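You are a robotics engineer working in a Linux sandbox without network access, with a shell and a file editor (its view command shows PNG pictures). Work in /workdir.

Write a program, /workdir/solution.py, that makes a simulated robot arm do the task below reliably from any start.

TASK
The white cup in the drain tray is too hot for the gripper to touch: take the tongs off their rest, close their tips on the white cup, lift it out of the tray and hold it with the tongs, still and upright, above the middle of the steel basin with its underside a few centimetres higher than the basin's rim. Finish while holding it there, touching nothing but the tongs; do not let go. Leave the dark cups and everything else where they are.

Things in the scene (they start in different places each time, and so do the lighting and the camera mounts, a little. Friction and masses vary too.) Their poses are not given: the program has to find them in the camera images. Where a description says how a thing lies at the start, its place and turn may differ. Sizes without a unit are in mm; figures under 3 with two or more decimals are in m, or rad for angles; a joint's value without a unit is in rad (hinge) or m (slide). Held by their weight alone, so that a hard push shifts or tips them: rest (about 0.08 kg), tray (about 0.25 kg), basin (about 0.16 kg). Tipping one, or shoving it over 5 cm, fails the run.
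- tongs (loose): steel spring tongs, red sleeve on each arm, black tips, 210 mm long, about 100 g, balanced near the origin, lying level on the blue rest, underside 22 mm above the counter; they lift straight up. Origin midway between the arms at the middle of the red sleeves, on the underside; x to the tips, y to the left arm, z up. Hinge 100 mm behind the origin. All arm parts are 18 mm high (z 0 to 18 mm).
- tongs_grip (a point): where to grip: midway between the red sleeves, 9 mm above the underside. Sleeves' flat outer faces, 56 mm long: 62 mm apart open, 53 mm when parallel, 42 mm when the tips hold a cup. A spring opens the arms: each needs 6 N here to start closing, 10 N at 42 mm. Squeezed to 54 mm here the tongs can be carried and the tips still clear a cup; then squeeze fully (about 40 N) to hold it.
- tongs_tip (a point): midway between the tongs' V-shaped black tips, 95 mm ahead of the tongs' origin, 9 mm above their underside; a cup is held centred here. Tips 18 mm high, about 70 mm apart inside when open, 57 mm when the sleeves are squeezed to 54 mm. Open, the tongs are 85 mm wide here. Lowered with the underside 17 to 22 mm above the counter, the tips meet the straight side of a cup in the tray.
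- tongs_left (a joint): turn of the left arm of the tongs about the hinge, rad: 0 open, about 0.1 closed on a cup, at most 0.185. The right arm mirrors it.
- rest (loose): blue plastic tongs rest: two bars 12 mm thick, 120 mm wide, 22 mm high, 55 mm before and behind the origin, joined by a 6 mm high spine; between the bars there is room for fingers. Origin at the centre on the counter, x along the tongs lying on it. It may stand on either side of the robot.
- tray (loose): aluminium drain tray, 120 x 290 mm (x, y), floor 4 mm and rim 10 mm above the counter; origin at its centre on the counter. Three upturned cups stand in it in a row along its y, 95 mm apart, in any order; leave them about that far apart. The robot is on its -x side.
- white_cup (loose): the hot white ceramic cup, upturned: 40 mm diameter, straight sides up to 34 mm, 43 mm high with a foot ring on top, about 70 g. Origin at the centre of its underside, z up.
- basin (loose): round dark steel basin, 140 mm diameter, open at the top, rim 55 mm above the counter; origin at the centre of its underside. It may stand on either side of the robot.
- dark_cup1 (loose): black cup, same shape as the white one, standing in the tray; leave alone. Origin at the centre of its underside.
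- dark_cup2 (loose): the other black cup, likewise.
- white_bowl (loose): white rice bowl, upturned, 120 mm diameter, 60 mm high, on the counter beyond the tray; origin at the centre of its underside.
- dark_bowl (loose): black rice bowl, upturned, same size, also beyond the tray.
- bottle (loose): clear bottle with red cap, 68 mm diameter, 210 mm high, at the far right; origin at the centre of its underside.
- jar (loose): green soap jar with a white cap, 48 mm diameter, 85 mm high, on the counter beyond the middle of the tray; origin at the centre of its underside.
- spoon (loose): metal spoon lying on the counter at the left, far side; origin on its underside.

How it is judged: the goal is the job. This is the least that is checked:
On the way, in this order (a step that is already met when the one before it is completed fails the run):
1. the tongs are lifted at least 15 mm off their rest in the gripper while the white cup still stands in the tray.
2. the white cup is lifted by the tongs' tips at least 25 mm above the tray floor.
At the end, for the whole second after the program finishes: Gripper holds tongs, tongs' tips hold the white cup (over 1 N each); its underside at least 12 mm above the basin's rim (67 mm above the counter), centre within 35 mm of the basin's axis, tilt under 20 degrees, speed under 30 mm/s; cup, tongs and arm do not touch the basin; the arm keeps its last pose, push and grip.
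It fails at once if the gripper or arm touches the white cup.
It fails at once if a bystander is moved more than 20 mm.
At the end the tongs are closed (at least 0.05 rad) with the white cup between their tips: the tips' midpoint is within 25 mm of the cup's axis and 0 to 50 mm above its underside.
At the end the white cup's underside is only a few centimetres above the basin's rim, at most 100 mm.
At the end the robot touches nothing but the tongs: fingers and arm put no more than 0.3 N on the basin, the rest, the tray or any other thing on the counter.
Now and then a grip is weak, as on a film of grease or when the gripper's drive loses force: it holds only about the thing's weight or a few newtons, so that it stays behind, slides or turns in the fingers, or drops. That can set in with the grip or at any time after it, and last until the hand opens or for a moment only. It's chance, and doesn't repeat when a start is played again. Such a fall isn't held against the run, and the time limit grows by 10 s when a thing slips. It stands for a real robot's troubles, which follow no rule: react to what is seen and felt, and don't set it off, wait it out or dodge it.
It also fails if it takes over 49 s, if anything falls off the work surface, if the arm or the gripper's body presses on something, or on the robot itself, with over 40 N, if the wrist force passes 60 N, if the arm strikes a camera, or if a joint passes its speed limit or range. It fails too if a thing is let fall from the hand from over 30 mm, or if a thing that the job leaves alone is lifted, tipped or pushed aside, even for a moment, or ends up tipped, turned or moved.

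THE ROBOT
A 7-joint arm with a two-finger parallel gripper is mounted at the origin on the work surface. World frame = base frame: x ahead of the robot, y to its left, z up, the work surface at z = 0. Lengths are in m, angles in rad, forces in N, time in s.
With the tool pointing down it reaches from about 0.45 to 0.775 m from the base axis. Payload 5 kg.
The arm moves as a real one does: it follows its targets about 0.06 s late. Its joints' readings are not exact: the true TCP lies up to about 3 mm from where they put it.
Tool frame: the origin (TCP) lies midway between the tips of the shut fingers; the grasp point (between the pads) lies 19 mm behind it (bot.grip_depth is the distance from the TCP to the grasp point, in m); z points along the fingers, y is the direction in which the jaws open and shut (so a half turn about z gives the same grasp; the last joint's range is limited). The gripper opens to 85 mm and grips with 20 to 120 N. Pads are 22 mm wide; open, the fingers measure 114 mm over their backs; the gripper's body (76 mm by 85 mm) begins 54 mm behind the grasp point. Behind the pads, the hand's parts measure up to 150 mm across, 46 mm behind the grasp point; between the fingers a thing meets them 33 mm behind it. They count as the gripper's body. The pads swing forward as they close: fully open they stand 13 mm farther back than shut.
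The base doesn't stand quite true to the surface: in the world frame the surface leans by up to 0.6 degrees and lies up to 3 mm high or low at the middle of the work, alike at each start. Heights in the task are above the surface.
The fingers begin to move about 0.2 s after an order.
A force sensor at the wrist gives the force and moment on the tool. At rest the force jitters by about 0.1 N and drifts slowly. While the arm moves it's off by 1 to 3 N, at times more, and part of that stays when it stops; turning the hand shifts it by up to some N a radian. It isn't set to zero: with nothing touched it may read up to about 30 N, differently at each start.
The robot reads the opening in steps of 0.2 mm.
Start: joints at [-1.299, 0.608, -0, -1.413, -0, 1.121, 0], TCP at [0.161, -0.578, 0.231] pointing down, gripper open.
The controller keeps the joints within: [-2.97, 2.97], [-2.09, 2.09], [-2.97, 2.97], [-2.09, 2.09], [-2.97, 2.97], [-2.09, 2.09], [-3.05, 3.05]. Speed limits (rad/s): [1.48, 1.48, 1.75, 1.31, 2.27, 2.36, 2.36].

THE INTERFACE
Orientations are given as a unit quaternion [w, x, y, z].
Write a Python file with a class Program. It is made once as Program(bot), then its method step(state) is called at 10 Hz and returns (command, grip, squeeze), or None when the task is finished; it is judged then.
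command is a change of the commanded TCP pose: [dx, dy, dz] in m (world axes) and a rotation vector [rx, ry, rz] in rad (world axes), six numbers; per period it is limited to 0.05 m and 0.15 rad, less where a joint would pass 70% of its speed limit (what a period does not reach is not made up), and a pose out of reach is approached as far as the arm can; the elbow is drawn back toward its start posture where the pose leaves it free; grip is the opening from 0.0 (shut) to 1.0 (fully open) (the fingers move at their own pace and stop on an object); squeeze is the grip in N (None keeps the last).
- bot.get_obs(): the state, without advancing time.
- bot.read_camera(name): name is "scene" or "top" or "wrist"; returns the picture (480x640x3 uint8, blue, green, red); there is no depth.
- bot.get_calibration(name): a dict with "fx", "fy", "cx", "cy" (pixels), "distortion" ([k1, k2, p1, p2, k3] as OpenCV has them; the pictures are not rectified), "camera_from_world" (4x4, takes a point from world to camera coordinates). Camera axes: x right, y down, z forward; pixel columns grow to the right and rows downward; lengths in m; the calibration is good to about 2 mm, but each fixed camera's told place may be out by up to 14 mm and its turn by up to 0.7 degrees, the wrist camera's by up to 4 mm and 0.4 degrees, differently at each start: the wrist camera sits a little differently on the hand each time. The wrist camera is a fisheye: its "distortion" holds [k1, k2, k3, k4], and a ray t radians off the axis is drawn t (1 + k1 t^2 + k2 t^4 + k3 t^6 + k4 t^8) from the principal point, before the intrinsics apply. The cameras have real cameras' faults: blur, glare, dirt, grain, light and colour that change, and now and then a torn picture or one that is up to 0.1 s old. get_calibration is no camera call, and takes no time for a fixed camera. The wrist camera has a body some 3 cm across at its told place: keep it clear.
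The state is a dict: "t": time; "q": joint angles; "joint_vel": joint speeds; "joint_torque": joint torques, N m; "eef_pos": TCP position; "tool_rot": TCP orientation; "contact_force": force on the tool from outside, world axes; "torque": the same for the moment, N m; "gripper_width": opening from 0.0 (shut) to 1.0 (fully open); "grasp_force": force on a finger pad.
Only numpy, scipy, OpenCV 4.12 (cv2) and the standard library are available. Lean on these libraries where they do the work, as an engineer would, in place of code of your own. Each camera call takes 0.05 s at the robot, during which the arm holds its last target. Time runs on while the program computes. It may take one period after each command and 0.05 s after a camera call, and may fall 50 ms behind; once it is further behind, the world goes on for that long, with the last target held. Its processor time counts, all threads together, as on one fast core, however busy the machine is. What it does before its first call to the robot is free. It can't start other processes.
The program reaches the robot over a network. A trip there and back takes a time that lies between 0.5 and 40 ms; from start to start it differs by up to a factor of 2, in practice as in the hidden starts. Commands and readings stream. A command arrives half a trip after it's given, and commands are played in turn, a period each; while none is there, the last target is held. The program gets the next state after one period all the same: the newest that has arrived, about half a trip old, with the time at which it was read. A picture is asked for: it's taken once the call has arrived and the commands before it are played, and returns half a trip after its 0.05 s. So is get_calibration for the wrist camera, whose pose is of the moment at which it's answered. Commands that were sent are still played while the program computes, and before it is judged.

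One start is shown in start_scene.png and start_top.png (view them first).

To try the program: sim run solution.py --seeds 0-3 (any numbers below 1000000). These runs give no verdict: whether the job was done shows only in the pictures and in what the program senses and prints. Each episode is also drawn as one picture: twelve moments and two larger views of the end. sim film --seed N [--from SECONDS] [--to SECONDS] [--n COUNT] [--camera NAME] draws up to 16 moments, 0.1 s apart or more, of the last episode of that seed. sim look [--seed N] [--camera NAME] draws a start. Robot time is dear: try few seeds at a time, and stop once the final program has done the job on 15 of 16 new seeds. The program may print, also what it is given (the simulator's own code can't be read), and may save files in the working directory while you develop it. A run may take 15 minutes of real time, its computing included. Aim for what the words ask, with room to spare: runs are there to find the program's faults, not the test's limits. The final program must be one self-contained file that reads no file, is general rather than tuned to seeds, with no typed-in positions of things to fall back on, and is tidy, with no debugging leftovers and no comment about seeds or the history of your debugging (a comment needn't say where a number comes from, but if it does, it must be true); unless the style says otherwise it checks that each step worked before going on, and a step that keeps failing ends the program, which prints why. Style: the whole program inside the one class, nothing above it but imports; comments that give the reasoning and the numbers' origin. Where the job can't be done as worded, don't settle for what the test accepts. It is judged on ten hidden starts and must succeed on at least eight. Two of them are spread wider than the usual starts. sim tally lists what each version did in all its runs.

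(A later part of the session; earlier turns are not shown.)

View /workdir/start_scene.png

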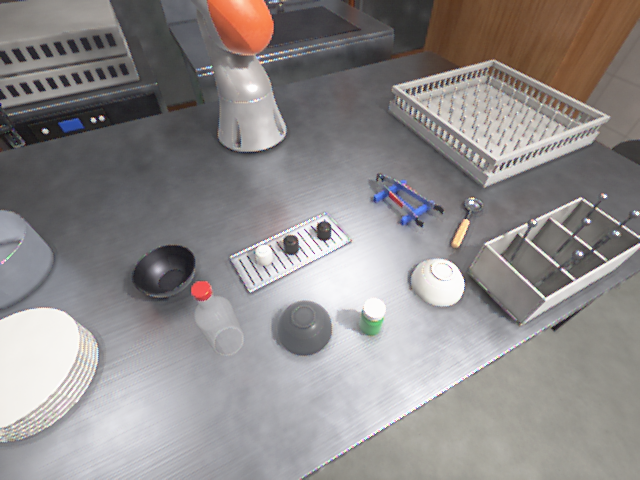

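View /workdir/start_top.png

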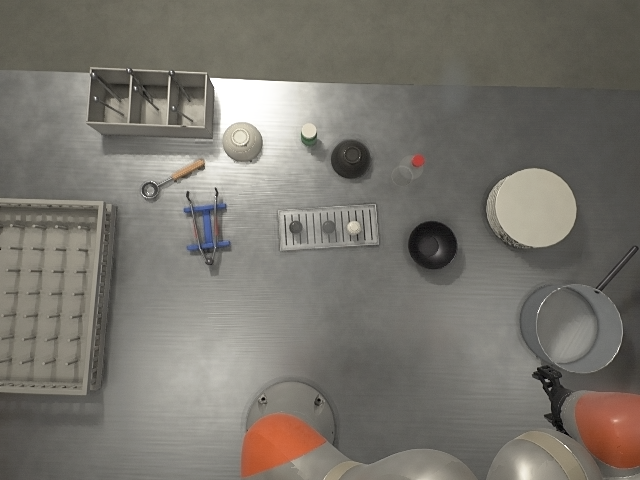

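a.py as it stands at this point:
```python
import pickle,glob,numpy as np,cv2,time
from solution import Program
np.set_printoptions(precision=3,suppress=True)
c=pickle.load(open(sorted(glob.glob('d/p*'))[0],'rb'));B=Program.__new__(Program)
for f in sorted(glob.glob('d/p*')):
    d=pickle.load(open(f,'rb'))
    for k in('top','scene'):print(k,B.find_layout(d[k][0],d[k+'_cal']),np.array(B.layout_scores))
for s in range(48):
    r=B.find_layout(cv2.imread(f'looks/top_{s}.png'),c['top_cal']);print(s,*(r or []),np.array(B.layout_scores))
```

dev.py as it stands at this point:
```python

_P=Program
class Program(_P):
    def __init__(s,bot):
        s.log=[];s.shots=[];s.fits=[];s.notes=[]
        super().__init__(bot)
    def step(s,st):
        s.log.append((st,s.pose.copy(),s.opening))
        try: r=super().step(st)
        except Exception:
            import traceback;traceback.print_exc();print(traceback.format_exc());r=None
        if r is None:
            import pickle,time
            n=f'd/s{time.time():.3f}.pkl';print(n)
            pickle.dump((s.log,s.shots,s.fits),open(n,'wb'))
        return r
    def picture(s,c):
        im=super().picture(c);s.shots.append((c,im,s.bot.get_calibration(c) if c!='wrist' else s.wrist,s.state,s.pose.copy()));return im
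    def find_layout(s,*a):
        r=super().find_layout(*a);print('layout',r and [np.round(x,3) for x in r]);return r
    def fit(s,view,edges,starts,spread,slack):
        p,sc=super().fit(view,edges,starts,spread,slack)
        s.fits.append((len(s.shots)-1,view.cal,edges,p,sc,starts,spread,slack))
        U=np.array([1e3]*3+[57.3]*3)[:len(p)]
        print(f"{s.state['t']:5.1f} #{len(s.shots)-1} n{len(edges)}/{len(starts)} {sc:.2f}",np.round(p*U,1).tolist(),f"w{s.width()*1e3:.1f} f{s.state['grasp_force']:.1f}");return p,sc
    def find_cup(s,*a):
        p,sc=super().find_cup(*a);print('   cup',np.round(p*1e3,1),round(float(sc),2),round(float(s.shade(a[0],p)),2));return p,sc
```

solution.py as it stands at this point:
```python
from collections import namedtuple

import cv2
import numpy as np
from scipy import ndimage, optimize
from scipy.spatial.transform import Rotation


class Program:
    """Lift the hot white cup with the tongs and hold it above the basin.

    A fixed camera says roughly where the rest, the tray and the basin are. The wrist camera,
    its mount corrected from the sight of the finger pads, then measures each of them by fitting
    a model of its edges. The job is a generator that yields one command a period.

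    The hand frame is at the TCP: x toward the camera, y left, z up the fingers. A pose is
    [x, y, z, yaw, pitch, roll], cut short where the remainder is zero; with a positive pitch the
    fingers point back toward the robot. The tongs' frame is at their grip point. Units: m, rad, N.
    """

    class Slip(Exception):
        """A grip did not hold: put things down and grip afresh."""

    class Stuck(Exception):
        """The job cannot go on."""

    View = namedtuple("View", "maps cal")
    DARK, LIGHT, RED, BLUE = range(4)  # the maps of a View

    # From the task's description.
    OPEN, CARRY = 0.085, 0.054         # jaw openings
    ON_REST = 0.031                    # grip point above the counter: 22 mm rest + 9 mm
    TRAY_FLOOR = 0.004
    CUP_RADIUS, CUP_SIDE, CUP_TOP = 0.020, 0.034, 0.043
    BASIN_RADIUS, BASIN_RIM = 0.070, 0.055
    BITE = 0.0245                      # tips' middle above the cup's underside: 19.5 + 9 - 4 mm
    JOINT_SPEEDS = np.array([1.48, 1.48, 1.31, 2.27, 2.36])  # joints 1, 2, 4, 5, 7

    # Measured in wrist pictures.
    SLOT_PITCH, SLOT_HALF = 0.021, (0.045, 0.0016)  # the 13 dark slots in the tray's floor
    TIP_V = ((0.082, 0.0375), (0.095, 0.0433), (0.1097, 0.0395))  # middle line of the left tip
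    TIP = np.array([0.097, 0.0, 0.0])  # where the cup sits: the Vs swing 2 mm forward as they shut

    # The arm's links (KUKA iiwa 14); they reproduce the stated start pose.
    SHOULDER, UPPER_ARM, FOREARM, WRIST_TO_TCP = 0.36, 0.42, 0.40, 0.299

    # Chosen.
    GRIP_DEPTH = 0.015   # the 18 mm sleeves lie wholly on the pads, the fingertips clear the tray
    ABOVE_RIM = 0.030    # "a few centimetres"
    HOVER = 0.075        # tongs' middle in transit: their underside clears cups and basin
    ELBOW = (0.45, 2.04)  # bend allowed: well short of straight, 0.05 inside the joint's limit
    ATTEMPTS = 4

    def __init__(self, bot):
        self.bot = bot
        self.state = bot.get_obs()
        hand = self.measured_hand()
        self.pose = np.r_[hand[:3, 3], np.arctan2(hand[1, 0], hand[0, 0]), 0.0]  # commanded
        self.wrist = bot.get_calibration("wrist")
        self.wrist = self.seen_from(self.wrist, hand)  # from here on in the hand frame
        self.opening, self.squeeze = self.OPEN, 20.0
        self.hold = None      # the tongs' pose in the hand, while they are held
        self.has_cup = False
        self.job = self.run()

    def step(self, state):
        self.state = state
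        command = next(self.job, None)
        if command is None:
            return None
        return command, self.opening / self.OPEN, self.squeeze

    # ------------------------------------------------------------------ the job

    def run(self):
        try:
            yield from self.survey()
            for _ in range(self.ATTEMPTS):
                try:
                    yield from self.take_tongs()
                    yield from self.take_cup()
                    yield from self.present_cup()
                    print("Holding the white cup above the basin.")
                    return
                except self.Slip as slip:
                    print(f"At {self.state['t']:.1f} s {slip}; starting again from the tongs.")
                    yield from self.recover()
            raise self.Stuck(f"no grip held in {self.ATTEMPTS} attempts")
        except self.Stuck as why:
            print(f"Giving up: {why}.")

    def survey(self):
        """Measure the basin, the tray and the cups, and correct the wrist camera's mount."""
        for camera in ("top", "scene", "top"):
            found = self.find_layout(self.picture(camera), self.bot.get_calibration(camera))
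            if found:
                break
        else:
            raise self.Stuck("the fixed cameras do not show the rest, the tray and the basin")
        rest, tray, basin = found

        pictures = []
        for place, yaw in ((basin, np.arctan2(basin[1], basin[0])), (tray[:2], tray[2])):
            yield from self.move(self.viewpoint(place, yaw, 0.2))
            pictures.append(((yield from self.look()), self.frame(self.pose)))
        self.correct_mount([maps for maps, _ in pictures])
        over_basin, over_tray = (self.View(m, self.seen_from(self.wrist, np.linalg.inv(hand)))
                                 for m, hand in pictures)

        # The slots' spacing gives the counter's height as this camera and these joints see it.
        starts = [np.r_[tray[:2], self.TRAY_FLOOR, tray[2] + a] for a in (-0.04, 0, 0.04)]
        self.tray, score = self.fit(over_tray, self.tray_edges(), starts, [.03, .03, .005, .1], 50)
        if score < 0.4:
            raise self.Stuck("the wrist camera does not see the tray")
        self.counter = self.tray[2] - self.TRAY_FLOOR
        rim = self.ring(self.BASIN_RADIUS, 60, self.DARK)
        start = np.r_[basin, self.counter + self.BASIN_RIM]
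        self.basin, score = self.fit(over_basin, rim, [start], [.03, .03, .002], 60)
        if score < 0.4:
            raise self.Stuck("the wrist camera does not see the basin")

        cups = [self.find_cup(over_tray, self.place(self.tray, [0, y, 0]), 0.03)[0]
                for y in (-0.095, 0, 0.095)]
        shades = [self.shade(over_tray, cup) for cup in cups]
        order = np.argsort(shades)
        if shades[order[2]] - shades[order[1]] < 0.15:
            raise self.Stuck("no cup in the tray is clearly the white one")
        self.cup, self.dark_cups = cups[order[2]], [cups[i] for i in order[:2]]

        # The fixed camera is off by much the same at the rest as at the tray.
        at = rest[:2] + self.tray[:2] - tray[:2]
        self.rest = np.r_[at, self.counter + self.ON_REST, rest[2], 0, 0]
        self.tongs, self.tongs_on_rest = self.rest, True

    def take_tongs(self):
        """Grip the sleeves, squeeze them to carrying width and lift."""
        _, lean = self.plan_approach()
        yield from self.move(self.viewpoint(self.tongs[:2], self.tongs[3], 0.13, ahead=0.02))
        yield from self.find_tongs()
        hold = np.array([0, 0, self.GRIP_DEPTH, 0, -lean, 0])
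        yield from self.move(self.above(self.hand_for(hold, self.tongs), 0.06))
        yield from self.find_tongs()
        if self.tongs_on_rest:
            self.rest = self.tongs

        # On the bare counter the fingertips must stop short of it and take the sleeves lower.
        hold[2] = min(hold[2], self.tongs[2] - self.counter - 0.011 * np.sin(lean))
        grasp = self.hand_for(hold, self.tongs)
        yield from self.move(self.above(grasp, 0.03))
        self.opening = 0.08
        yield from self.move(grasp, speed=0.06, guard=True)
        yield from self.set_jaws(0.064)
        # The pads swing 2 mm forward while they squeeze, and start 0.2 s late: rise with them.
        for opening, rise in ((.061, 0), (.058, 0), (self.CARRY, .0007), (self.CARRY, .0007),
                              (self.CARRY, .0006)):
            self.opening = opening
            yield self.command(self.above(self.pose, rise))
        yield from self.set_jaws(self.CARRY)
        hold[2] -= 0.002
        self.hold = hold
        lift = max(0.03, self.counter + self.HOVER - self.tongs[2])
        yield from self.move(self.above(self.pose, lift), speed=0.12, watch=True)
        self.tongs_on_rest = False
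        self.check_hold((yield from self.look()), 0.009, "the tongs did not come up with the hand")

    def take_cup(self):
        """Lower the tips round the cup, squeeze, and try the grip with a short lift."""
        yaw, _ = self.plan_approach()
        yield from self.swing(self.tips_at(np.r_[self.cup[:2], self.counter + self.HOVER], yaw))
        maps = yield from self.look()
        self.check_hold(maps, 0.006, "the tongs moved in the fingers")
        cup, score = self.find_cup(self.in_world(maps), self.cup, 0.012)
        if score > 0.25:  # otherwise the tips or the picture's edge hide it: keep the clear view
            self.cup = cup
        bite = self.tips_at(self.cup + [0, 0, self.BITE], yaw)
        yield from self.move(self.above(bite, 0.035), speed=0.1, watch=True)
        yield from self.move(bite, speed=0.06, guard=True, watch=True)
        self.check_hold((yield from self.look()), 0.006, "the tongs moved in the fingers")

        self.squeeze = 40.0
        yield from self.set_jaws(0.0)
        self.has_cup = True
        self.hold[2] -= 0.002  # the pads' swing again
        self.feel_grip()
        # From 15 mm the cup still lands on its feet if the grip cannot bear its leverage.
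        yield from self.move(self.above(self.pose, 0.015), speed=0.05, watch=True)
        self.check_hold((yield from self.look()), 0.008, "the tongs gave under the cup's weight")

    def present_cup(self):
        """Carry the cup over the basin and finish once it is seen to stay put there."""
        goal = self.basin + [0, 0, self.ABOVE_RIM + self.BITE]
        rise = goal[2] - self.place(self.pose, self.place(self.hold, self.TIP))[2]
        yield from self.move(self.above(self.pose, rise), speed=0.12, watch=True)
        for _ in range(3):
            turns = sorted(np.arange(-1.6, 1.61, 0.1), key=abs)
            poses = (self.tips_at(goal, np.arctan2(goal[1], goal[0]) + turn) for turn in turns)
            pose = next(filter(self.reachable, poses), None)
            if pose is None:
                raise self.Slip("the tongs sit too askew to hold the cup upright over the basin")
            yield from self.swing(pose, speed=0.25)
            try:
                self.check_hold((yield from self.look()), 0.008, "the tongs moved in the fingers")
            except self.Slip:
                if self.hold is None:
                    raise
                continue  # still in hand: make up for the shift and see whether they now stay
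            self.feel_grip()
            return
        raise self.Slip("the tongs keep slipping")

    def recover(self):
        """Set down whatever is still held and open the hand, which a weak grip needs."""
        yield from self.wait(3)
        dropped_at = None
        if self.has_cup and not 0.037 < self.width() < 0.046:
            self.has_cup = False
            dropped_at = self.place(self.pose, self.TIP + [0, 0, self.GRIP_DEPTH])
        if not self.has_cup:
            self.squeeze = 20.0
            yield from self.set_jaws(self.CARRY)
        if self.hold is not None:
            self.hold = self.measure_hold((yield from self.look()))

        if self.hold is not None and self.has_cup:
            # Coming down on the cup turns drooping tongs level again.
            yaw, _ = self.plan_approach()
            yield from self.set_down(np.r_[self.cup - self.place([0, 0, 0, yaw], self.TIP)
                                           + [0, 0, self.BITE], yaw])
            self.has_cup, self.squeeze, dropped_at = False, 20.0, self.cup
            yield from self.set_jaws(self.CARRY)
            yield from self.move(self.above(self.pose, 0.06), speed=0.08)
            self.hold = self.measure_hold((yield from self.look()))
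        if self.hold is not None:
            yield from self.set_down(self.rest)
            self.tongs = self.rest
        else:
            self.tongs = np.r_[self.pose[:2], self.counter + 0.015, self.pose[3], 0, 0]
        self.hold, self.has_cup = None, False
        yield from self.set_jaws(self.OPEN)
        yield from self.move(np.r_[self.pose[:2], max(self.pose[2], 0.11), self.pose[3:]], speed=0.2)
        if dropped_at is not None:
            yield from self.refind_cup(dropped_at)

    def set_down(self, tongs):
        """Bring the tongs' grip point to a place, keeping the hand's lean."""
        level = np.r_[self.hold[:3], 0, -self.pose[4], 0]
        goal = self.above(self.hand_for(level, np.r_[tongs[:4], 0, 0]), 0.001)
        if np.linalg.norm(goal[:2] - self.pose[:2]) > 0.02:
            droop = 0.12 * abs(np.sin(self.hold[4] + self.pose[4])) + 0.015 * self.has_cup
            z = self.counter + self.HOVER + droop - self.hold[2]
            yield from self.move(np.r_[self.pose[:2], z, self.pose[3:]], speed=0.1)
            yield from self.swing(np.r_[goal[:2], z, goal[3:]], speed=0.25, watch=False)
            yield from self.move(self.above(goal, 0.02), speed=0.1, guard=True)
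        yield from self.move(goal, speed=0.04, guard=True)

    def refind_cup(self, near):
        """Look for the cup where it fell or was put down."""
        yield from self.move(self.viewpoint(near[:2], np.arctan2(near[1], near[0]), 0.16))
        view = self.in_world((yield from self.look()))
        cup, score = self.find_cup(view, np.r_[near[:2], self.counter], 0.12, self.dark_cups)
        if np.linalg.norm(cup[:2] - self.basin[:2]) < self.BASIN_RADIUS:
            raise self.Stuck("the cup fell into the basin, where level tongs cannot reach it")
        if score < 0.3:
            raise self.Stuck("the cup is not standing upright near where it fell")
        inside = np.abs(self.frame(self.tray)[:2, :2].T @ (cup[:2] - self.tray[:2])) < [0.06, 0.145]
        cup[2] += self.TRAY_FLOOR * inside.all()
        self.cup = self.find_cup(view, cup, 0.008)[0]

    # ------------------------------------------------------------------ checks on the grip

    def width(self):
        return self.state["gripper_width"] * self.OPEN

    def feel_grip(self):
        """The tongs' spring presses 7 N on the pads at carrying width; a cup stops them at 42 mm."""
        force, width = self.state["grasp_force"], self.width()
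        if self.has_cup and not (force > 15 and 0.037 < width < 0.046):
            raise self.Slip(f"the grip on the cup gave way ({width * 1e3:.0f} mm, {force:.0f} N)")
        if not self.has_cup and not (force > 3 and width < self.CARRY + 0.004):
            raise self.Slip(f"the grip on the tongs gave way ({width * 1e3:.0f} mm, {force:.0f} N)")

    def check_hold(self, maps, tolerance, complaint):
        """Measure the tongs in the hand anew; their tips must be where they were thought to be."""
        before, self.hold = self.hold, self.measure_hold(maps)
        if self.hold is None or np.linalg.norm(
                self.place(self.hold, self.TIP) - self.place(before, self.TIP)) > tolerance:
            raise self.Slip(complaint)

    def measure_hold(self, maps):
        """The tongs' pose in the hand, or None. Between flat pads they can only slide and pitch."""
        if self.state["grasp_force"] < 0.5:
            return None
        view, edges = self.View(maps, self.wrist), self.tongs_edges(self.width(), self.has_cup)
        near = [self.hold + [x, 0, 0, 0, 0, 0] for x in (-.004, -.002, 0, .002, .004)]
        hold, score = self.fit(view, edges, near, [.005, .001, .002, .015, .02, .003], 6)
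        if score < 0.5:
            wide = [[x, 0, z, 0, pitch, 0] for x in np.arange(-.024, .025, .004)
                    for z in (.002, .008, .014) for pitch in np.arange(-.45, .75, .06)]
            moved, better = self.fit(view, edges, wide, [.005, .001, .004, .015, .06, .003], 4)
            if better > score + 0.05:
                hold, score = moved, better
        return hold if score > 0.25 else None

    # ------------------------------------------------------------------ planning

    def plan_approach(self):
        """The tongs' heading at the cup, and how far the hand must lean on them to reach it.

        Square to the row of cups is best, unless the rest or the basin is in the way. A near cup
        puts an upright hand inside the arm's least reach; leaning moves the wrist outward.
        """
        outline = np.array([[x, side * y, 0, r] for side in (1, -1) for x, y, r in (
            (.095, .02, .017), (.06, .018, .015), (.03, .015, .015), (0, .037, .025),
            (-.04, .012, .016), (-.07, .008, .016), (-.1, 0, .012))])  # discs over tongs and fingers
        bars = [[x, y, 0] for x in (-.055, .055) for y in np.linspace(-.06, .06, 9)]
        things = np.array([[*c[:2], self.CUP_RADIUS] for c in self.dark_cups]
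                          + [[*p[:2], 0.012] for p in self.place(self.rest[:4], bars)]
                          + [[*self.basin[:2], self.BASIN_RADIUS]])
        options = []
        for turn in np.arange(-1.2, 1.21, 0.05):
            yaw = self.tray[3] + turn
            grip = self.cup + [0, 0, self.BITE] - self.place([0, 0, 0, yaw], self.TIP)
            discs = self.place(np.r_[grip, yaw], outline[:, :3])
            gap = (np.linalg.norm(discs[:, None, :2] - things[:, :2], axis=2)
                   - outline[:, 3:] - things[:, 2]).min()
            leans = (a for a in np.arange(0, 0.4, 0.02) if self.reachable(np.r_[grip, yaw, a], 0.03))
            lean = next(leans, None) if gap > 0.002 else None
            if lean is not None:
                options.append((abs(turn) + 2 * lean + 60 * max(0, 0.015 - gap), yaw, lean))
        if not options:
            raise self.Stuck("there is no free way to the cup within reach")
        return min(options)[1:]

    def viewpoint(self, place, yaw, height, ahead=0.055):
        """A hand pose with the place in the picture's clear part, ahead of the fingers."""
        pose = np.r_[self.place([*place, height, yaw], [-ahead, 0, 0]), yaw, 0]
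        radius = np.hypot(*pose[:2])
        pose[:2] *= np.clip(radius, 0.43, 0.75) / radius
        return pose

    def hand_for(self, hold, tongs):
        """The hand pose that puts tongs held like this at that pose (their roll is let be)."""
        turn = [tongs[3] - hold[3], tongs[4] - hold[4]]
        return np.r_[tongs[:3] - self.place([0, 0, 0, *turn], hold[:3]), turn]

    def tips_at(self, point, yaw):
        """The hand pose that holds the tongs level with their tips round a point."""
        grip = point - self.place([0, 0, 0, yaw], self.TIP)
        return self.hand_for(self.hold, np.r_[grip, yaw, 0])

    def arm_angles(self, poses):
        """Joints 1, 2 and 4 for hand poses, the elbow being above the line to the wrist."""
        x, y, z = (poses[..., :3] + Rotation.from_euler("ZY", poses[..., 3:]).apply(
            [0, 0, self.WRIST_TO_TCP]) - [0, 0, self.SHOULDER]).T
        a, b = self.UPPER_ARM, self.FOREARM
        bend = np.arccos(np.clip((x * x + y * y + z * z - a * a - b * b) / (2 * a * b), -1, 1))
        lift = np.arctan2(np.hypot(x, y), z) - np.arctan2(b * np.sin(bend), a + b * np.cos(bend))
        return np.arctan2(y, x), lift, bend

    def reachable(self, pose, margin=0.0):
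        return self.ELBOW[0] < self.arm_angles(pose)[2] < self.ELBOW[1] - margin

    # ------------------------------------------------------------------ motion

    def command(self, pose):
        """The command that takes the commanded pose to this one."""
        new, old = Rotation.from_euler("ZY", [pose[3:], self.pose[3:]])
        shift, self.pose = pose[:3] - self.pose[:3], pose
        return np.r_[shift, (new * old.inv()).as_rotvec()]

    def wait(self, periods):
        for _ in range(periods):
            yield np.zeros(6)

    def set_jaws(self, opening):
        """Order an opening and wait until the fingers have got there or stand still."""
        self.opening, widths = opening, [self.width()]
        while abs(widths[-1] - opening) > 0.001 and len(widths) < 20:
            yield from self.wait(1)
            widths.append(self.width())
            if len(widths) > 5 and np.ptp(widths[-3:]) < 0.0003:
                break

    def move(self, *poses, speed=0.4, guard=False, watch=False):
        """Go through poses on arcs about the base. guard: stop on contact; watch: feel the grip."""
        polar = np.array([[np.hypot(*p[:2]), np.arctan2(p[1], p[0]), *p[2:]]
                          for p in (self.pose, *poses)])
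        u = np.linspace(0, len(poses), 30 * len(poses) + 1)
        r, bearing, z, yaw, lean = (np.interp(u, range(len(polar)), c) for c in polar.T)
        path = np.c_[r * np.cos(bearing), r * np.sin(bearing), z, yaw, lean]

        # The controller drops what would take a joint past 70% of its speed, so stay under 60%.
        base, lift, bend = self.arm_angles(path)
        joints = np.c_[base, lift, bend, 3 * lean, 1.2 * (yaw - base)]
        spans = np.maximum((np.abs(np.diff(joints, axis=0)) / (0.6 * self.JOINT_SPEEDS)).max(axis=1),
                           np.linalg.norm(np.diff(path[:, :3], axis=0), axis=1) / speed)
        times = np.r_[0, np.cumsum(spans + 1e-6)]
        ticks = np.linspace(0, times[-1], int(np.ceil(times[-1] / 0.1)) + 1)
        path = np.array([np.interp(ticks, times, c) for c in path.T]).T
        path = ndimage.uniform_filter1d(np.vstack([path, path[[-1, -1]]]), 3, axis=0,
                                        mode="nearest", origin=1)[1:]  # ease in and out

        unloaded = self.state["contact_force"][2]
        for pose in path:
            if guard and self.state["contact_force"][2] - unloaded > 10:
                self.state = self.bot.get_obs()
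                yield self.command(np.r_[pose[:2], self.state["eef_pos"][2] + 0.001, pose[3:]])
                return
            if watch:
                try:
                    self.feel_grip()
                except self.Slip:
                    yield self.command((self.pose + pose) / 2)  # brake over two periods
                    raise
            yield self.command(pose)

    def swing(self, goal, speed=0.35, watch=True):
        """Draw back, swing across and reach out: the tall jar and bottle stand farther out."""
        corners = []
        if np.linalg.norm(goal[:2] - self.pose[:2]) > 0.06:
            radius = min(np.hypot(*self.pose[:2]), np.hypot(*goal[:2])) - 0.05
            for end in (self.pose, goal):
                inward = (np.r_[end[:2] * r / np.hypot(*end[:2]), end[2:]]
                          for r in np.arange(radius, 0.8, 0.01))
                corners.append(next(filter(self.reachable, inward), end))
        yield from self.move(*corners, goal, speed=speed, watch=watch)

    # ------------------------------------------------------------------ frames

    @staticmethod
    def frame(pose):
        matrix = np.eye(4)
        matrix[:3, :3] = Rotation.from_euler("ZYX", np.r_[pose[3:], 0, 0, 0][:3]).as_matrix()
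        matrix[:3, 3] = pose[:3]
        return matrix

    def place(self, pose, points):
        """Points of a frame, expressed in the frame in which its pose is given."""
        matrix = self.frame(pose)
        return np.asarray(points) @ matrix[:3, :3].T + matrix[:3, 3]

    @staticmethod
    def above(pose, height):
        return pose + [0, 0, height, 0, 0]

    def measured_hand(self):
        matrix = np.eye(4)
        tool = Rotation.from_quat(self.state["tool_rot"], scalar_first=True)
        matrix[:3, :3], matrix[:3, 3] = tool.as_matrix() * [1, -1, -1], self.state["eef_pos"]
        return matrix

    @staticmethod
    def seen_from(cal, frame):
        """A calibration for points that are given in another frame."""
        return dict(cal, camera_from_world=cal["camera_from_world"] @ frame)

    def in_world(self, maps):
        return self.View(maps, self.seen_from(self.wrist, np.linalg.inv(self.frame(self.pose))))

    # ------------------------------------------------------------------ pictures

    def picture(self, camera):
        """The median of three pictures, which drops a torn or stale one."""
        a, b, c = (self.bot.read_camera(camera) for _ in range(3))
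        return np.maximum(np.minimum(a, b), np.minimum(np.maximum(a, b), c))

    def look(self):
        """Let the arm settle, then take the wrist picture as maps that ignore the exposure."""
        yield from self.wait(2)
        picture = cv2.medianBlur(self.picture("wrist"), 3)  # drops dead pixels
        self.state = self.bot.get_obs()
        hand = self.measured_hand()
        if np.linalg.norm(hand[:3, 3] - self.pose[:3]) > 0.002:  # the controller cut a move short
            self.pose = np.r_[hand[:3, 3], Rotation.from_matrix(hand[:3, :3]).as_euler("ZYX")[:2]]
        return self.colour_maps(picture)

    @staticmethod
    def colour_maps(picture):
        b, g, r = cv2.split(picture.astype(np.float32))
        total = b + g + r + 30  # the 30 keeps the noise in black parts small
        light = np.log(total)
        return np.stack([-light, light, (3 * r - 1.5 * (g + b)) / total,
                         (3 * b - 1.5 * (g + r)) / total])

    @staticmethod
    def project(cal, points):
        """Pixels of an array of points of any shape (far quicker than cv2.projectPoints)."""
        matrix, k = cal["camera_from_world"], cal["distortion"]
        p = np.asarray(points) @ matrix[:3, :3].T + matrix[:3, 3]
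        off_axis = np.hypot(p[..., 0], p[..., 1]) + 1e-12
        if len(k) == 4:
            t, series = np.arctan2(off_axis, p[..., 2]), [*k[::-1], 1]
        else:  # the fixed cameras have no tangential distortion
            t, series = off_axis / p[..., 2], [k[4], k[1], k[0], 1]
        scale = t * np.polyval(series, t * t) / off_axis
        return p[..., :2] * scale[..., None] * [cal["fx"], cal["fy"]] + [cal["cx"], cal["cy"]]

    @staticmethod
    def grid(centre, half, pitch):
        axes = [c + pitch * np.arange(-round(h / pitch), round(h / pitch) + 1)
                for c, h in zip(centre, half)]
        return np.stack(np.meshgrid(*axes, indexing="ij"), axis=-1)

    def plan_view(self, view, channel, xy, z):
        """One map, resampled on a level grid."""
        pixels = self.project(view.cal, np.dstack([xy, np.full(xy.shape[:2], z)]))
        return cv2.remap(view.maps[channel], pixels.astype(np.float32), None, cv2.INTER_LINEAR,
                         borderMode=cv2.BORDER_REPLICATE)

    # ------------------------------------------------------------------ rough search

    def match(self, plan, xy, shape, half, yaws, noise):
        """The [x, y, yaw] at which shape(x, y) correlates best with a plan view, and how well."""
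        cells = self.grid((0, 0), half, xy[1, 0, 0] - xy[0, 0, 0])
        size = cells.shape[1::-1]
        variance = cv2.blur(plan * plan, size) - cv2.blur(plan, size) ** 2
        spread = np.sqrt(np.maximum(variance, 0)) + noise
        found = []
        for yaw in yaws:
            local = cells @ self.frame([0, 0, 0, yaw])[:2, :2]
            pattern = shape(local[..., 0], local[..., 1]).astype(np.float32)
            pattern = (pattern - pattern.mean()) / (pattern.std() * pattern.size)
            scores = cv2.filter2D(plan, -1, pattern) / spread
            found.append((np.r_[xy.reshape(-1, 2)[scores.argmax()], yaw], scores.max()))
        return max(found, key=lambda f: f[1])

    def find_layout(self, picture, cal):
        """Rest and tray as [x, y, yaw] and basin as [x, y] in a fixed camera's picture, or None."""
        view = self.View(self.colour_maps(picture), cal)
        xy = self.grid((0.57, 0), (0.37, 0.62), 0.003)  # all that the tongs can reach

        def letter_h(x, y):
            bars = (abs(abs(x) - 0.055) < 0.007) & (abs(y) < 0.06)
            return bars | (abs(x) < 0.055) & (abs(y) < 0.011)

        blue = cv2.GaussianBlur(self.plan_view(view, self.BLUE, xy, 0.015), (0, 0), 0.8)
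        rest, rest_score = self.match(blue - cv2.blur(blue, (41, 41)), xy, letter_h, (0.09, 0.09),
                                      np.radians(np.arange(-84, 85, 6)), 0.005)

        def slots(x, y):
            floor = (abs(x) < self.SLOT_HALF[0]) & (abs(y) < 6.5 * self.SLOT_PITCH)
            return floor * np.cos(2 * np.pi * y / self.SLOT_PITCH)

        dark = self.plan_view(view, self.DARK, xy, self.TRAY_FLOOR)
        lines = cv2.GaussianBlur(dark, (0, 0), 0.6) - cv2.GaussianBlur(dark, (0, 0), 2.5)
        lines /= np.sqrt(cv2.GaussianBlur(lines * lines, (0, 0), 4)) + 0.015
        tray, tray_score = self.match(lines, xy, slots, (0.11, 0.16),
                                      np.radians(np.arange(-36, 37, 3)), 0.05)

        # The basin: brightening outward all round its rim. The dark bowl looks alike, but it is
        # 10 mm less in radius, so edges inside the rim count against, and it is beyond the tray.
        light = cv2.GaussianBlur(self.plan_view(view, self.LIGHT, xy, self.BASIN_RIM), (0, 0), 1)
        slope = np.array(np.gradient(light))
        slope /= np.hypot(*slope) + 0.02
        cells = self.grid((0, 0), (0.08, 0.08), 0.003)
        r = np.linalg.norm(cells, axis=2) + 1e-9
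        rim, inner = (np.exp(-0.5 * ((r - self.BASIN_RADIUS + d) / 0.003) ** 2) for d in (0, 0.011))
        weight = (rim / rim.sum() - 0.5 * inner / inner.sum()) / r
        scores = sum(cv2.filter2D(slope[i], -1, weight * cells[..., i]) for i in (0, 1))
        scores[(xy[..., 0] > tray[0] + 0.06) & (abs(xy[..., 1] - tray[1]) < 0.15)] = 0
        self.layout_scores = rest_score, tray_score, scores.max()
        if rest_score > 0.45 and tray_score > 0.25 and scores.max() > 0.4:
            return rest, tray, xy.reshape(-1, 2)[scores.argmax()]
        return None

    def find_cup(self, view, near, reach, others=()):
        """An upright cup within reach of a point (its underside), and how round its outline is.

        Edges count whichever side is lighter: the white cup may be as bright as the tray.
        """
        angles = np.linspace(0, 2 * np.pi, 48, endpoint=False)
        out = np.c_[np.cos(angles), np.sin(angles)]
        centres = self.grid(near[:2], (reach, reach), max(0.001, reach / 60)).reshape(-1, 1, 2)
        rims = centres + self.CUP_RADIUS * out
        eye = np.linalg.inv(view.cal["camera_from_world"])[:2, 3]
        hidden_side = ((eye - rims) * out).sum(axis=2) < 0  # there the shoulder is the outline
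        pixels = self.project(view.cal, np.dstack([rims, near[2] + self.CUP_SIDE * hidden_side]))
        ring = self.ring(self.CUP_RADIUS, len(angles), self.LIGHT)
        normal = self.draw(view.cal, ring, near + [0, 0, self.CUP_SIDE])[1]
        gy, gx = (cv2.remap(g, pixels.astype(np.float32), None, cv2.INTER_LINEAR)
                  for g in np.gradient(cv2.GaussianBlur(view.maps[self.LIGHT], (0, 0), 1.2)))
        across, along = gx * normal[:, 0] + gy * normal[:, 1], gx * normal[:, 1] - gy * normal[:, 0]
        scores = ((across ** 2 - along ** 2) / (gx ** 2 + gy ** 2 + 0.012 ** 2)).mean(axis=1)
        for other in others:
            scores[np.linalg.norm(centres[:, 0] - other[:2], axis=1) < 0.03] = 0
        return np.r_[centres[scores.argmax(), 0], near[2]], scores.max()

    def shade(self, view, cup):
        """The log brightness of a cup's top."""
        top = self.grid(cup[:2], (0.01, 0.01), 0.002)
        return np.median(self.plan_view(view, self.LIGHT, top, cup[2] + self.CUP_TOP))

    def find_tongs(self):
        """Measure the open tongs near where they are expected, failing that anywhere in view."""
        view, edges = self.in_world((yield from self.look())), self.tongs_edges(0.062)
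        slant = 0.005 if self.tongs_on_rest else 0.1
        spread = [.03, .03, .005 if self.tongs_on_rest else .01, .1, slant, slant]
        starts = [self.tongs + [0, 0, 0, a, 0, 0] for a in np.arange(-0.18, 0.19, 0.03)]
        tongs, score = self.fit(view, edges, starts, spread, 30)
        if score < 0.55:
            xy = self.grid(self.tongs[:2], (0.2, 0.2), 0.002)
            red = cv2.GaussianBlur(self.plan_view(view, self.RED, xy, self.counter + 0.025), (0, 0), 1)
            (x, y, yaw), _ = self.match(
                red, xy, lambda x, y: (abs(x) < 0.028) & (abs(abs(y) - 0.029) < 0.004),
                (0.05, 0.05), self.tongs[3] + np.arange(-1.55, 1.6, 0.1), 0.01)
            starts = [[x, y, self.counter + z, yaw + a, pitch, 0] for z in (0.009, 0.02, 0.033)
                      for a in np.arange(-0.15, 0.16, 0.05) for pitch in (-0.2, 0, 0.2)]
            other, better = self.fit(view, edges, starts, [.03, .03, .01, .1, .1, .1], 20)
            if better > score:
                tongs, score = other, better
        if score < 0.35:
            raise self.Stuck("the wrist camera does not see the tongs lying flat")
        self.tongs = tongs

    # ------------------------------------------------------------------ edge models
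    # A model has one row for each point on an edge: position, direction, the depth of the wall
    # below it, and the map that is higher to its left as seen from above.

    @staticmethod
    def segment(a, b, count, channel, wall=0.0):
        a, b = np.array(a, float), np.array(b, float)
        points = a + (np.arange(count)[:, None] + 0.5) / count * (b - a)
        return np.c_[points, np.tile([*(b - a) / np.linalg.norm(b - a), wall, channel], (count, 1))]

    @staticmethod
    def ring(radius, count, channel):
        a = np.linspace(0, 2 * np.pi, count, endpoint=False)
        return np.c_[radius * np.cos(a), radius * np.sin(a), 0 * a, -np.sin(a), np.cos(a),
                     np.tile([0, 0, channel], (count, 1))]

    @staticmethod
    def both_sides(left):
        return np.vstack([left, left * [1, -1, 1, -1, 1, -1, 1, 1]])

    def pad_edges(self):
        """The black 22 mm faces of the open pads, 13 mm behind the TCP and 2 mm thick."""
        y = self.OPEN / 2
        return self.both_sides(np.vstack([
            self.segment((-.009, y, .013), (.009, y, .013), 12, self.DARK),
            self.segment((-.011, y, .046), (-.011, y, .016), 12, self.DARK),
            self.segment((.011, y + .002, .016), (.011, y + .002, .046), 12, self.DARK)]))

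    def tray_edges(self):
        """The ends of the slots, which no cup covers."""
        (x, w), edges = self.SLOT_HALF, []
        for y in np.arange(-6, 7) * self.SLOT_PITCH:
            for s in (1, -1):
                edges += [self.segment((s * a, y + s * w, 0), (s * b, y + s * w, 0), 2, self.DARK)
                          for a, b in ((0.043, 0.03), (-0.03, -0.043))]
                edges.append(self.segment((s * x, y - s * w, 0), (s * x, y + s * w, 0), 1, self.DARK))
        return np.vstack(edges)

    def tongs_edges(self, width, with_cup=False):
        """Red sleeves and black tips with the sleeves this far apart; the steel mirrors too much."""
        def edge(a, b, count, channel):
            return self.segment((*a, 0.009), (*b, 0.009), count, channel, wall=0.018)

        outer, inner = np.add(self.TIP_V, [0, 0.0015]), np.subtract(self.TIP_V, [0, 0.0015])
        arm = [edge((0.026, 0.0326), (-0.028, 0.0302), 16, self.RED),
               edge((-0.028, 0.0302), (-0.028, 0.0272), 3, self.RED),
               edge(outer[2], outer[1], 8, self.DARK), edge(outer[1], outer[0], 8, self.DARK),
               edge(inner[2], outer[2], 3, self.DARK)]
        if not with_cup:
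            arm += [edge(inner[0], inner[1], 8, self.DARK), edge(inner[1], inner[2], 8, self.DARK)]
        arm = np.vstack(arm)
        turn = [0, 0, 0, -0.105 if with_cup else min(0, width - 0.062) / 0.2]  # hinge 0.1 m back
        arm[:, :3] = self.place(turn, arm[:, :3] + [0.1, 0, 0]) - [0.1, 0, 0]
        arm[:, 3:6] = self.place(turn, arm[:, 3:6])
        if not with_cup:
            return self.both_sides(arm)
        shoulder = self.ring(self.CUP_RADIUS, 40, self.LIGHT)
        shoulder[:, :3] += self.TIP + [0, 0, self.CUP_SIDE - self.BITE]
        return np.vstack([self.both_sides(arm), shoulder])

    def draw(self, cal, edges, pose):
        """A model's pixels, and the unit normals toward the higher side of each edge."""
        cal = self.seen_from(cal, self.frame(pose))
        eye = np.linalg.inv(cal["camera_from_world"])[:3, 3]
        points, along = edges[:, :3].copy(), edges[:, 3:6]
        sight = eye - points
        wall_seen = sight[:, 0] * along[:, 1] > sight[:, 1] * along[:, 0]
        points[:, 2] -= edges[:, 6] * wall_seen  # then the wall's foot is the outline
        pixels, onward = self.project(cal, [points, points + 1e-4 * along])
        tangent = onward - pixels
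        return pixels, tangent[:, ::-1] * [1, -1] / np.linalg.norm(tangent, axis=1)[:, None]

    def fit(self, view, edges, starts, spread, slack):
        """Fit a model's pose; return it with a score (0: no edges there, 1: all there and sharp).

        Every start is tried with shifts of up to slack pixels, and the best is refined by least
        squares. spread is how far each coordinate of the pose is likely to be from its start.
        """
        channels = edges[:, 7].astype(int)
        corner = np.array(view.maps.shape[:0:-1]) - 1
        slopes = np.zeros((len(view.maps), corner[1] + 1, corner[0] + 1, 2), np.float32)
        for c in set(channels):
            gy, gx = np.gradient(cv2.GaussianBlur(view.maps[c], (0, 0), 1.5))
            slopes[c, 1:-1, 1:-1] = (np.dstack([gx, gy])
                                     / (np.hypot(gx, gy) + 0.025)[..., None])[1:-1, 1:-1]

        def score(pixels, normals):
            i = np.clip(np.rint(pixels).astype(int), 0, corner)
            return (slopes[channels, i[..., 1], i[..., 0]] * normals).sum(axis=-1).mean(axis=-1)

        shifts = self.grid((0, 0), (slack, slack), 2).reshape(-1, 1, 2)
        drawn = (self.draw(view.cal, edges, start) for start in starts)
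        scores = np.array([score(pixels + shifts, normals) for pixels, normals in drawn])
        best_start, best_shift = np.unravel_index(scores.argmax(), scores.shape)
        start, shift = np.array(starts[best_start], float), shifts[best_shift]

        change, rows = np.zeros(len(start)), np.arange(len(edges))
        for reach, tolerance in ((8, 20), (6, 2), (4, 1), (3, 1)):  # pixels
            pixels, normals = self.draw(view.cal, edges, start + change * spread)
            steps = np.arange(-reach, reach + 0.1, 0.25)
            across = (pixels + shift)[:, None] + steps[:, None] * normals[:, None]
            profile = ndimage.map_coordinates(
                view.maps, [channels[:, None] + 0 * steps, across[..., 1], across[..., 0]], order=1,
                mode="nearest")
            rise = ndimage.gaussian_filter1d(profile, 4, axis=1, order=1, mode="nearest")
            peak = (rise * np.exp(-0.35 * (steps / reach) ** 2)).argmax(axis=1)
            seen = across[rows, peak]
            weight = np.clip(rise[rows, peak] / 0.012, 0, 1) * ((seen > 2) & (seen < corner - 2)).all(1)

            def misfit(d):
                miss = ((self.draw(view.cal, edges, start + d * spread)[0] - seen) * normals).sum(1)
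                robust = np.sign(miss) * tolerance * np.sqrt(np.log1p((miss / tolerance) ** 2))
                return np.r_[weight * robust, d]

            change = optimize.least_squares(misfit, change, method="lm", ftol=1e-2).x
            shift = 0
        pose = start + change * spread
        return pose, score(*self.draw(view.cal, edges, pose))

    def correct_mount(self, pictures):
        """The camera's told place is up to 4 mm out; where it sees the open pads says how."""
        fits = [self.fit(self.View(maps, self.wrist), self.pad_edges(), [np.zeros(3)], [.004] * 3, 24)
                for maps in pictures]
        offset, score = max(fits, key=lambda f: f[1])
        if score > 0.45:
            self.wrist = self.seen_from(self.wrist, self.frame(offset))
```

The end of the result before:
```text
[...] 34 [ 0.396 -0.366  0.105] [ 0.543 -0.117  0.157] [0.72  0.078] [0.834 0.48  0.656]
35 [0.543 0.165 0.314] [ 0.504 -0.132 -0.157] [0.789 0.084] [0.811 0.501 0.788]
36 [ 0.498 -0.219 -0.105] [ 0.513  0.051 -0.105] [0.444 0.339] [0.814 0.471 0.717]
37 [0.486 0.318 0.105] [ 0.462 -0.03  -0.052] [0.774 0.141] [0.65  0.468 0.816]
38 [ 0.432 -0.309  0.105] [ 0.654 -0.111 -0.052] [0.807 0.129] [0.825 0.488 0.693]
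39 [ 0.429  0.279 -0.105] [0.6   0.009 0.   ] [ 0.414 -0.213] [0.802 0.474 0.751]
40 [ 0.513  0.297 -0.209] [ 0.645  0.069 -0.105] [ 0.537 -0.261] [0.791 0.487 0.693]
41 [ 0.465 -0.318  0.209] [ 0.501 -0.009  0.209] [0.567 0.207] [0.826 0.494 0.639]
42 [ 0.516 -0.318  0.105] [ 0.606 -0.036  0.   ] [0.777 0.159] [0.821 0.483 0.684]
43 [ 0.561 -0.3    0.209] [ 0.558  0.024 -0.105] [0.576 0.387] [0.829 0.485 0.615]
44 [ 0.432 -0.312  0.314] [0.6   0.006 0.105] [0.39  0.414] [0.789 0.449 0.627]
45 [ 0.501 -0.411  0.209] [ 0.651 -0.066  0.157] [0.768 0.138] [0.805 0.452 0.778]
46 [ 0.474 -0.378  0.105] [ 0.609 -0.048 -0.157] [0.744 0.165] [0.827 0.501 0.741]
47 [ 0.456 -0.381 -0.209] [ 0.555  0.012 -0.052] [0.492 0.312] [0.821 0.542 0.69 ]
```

```bash
cd /workdir; python3 - <<'E'
s=open('solution.py').read()
def rep(a,b):
    global s
    assert s.count(a)==1,a
    s=s.replace(a,b)
a=s.index('        for camera in ("top", "scene", "top"):');b=s.index('        pictures = []')
s=s[:a]+'''        found = self.find_layout("top")
        if min(score for _, score in found) < 0.7:  # glare or dirt hides one: try the other camera
            found = [max(pair, key=lambda f: f[1]) for pair in zip(found, self.find_layout("scene"))]
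        if min(score for _, score in found) < 0.4:
            raise self.Stuck("the fixed cameras do not show the rest, the tray and the basin")
        rest, tray, basin = (place for place, _ in found)

'''+s[b:]
rep('''    def find_layout(self, picture, cal):
        """Rest and tray as [x, y, yaw] and basin as [x, y] in a fixed camera's picture, or None."""
        view = self.View(self.colour_maps(picture), cal)
''','''    def find_layout(self, camera):
        """Rest and tray as [x, y, yaw] and basin as [x, y], each with a score (1: a clear view)."""
        view = self.View(self.colour_maps(self.picture(camera)), self.bot.get_calibration(camera))
''')
a=s.index('        rim, inner = (np.exp');b=s.index('    def find_cup')
s=s[:a]+'''
        def outward(radius):
            band = np.exp(-0.5 * ((r - radius) / 0.003) ** 2)
            return sum(cv2.filter2D(slope[i], -1, band / band.sum() * cells[..., i] / r)
                       for i in (0, 1))

        scores = outward(self.BASIN_RADIUS)
        scores -= 0.3 * cv2.dilate(np.maximum(outward(0.058), 0), np.ones((7, 7))) ** 3
        scores[(xy[..., 0] > tray[0] + 0.06) & (abs(xy[..., 1] - tray[1]) < 0.15)] = 0
        basin = xy.reshape(-1, 2)[scores.argmax()]
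        # The divisors are the scores that clear pictures give.
        return (rest, rest_score / 0.8), (tray, tray_score / 0.48), (basin, scores.max() / 0.8)

'''+s[b:]
rep('[.03, .03, .005, .1], 50)','[.03, .03, .005, .1], 70)')
rep('''        cups = [self.find_cup(over_tray, self.place(self.tray, [0, y, 0]), 0.03)[0]
                for y in (-0.095, 0, 0.095)]
''','''        cups = []
        for _ in range(3):
            cups.append(self.find_cup(over_tray, self.tray, (0.035, 0.145), cups)[0])
''')
rep('''as at the tray.
        at = rest[:2] + self.tray[:2] - tray[:2]''','''as at the basin.
        at = rest[:2] + self.basin[:2] - basin''')
rep('self.cup, 0.012)','self.cup, (0.012, 0.012))')
rep('self.counter], 0.12, self.dark_cups)','self.counter], (0.12, 0.12), self.dark_cups)')
rep('cup, 0.008)[0]','cup, (0.008, 0.008))[0]')
rep('''within reach of a point (its underside), and how round its outline is.''','''(its underside) within reach of a pose, and how round its outline is.''')
rep('''        centres = self.grid(near[:2], (reach, reach), max(0.001, reach / 60)).reshape(-1, 1, 2)
''','''        cells = self.grid((0, 0), reach, max(0.001, max(reach) / 70)).reshape(-1, 1, 2)
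        centres = near[:2] + cells @ self.frame(near)[:2, :2].T
''')
rep('ring, near + [0, 0','ring, near[:3] + [0, 0')
open('solution.py','w').write(s)
E
sed -i "s/print('layout',r and \[np.round(x,3) for x in r\])/print('layout',[(np.round(x,3).tolist(),round(float(c),2)) for x,c in r])/" dev.py
cat > a.py <<'E'
import pickle,glob,numpy as np,cv2,time
from solution import Program
np.set_printoptions(precision=3,suppress=True)
c=pickle.load(open(sorted(glob.glob('d/p*'))[0],'rb'));B=Program.__new__(Program)
class Bot:
    def read_camera(s,k):return im
    def get_calibration(s,k):return cal
B.bot=Bot()
for f in sorted(glob.glob('d/p*')):
    d=pickle.load(open(f,'rb'))
    for k in('top','scene'):im,cal=d[k][0],d[k+'_cal'];print(k,B.find_layout(k))
cal=c['top_cal']
for s in range(48):
    im=cv2.imread(f'looks/top_{s}.png');r=B.find_layout('top');print(s,r[2][0],np.array([x[1] for x in r]))
E
python3 a.py
```

```text
top ((array([ 0.378, -0.366, -0.314]), np.float32(1.0298427)), (array([0.465, 0.033, 0.157]), np.float32(1.0207009)), (array([0.543, 0.291]), np.float32(0.9306177)))
scene ((array([ 0.366, -0.369, -0.314]), np.float32(0.78731096)), (array([0.453, 0.015, 0.157]), np.float32(0.64072484)), (array([0.525, 0.3  ]), np.float32(0.743864)))
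top ((array([0.384, 0.366, 0.314]), np.float32(0.99251246)), (array([ 0.69 , -0.012, -0.157]), np.float32(1.0029122)), (array([ 0.576, -0.345]), np.float32(1.022641)))
scene ((array([ 0.462,  0.354, -1.257]), np.float32(0.58902764)), (array([ 0.711, -0.054, -0.157]), np.float32(0.6825105)), (array([ 0.6  , -0.366]), np.float32(0.81276023)))
0 [0.543 0.291] [1.03  1.021 0.931]
1 [ 0.579 -0.354] [0.989 0.983 1.066]
2 [0.555 0.342] [1.025 0.89  1.048]
3 [ 0.444 -0.315] [0.966 0.963 1.038]
4 [0.426 0.405] [1.031 1.026 1.023]
5 [ 0.54  -0.378] [0.983 1.013 1.03 ]
6 [0.588 0.384] [1.026 1.043 1.117]
7 [ 0.519 -0.393] [1.038 0.992 1.086]
8 [0.408 0.36 ] [1.004 1.087 1.051]
9 [ 0.585 -0.33 ] [0.939 1.014 1.099]
10 [0.477 0.189] [1.028 1.011 0.985]
11 [0.453 0.294] [1.015 1.103 0.969]
12 [ 0.513 -0.27 ] [1.016 1.019 1.06 ]
13 [ 0.42  -0.291] [1.    0.981 1.077]
14 [ 0.414 -0.285] [1.009 0.994 1.059]
15 [0.579 0.267] [1.034 0.888 1.054]
16 [ 0.435 -0.321] [1.022 0.935 1.074]
17 [0.498 0.321] [1.036 1.01  1.036]
18 [ 0.483 -0.249] [0.997 1.03  1.056]
19 [ 0.354 -0.252] [1.016 1.033 1.002]
20 [ 0.477 -0.372] [1.017 0.986 0.977]
21 [0.396 0.294] [1.007 1.081 1.027]
22 [ 0.438 -0.339] [1.024 1.022 1.049]
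23 [0.588 0.354] [1.006 0.918 1.074]
24 [ 0.549 -0.291] [0.995 0.973 1.037]
25 [0.477 0.219] [0.991 0.97  1.031]
26 [0.585 0.276] [1.027 0.994 1.043]
27 [ 0.477 -0.309] [1.027 1.048 1.032]
28 [0.54  0.339] [1.011 0.999 1.043]
29 [0.375 0.336] [1.028 1.011 1.058]
30 [0.513 0.297] [1.028 1.046 1.127]
31 [ 0.534 -0.291] [1.023 0.927 1.087]
32 [ 0.36  -0.258] [0.849 0.993 1.059]
33 [ 0.513 -0.288] [1.02  0.989 1.077]
34 [0.408 0.33 ] [1.043 1.    0.986]
35 [ 0.459 -0.396] [1.013 1.044 1.077]
36 [0.441 0.339] [1.017 0.981 1.117]
37 [ 0.591 -0.285] [0.812 0.974 1.11 ]
38 [0.531 0.294] [1.031 1.016 1.045]
39 [ 0.414 -0.213] [1.003 0.988 0.85 ]
40 [ 0.537 -0.261] [0.989 1.014 1.11 ]
41 [0.567 0.21 ] [1.032 1.03  1.014]
42 [0.501 0.408] [1.026 1.006 1.017]
43 [0.579 0.387] [1.037 1.011 1.059]
44 [0.39  0.414] [0.987 0.936 1.011]
45 [0.582 0.252] [1.007 0.942 1.03 ]
46 [0.588 0.327] [1.034 1.045 0.962]
47 [0.489 0.312] [1.026 1.128 1.037]
```

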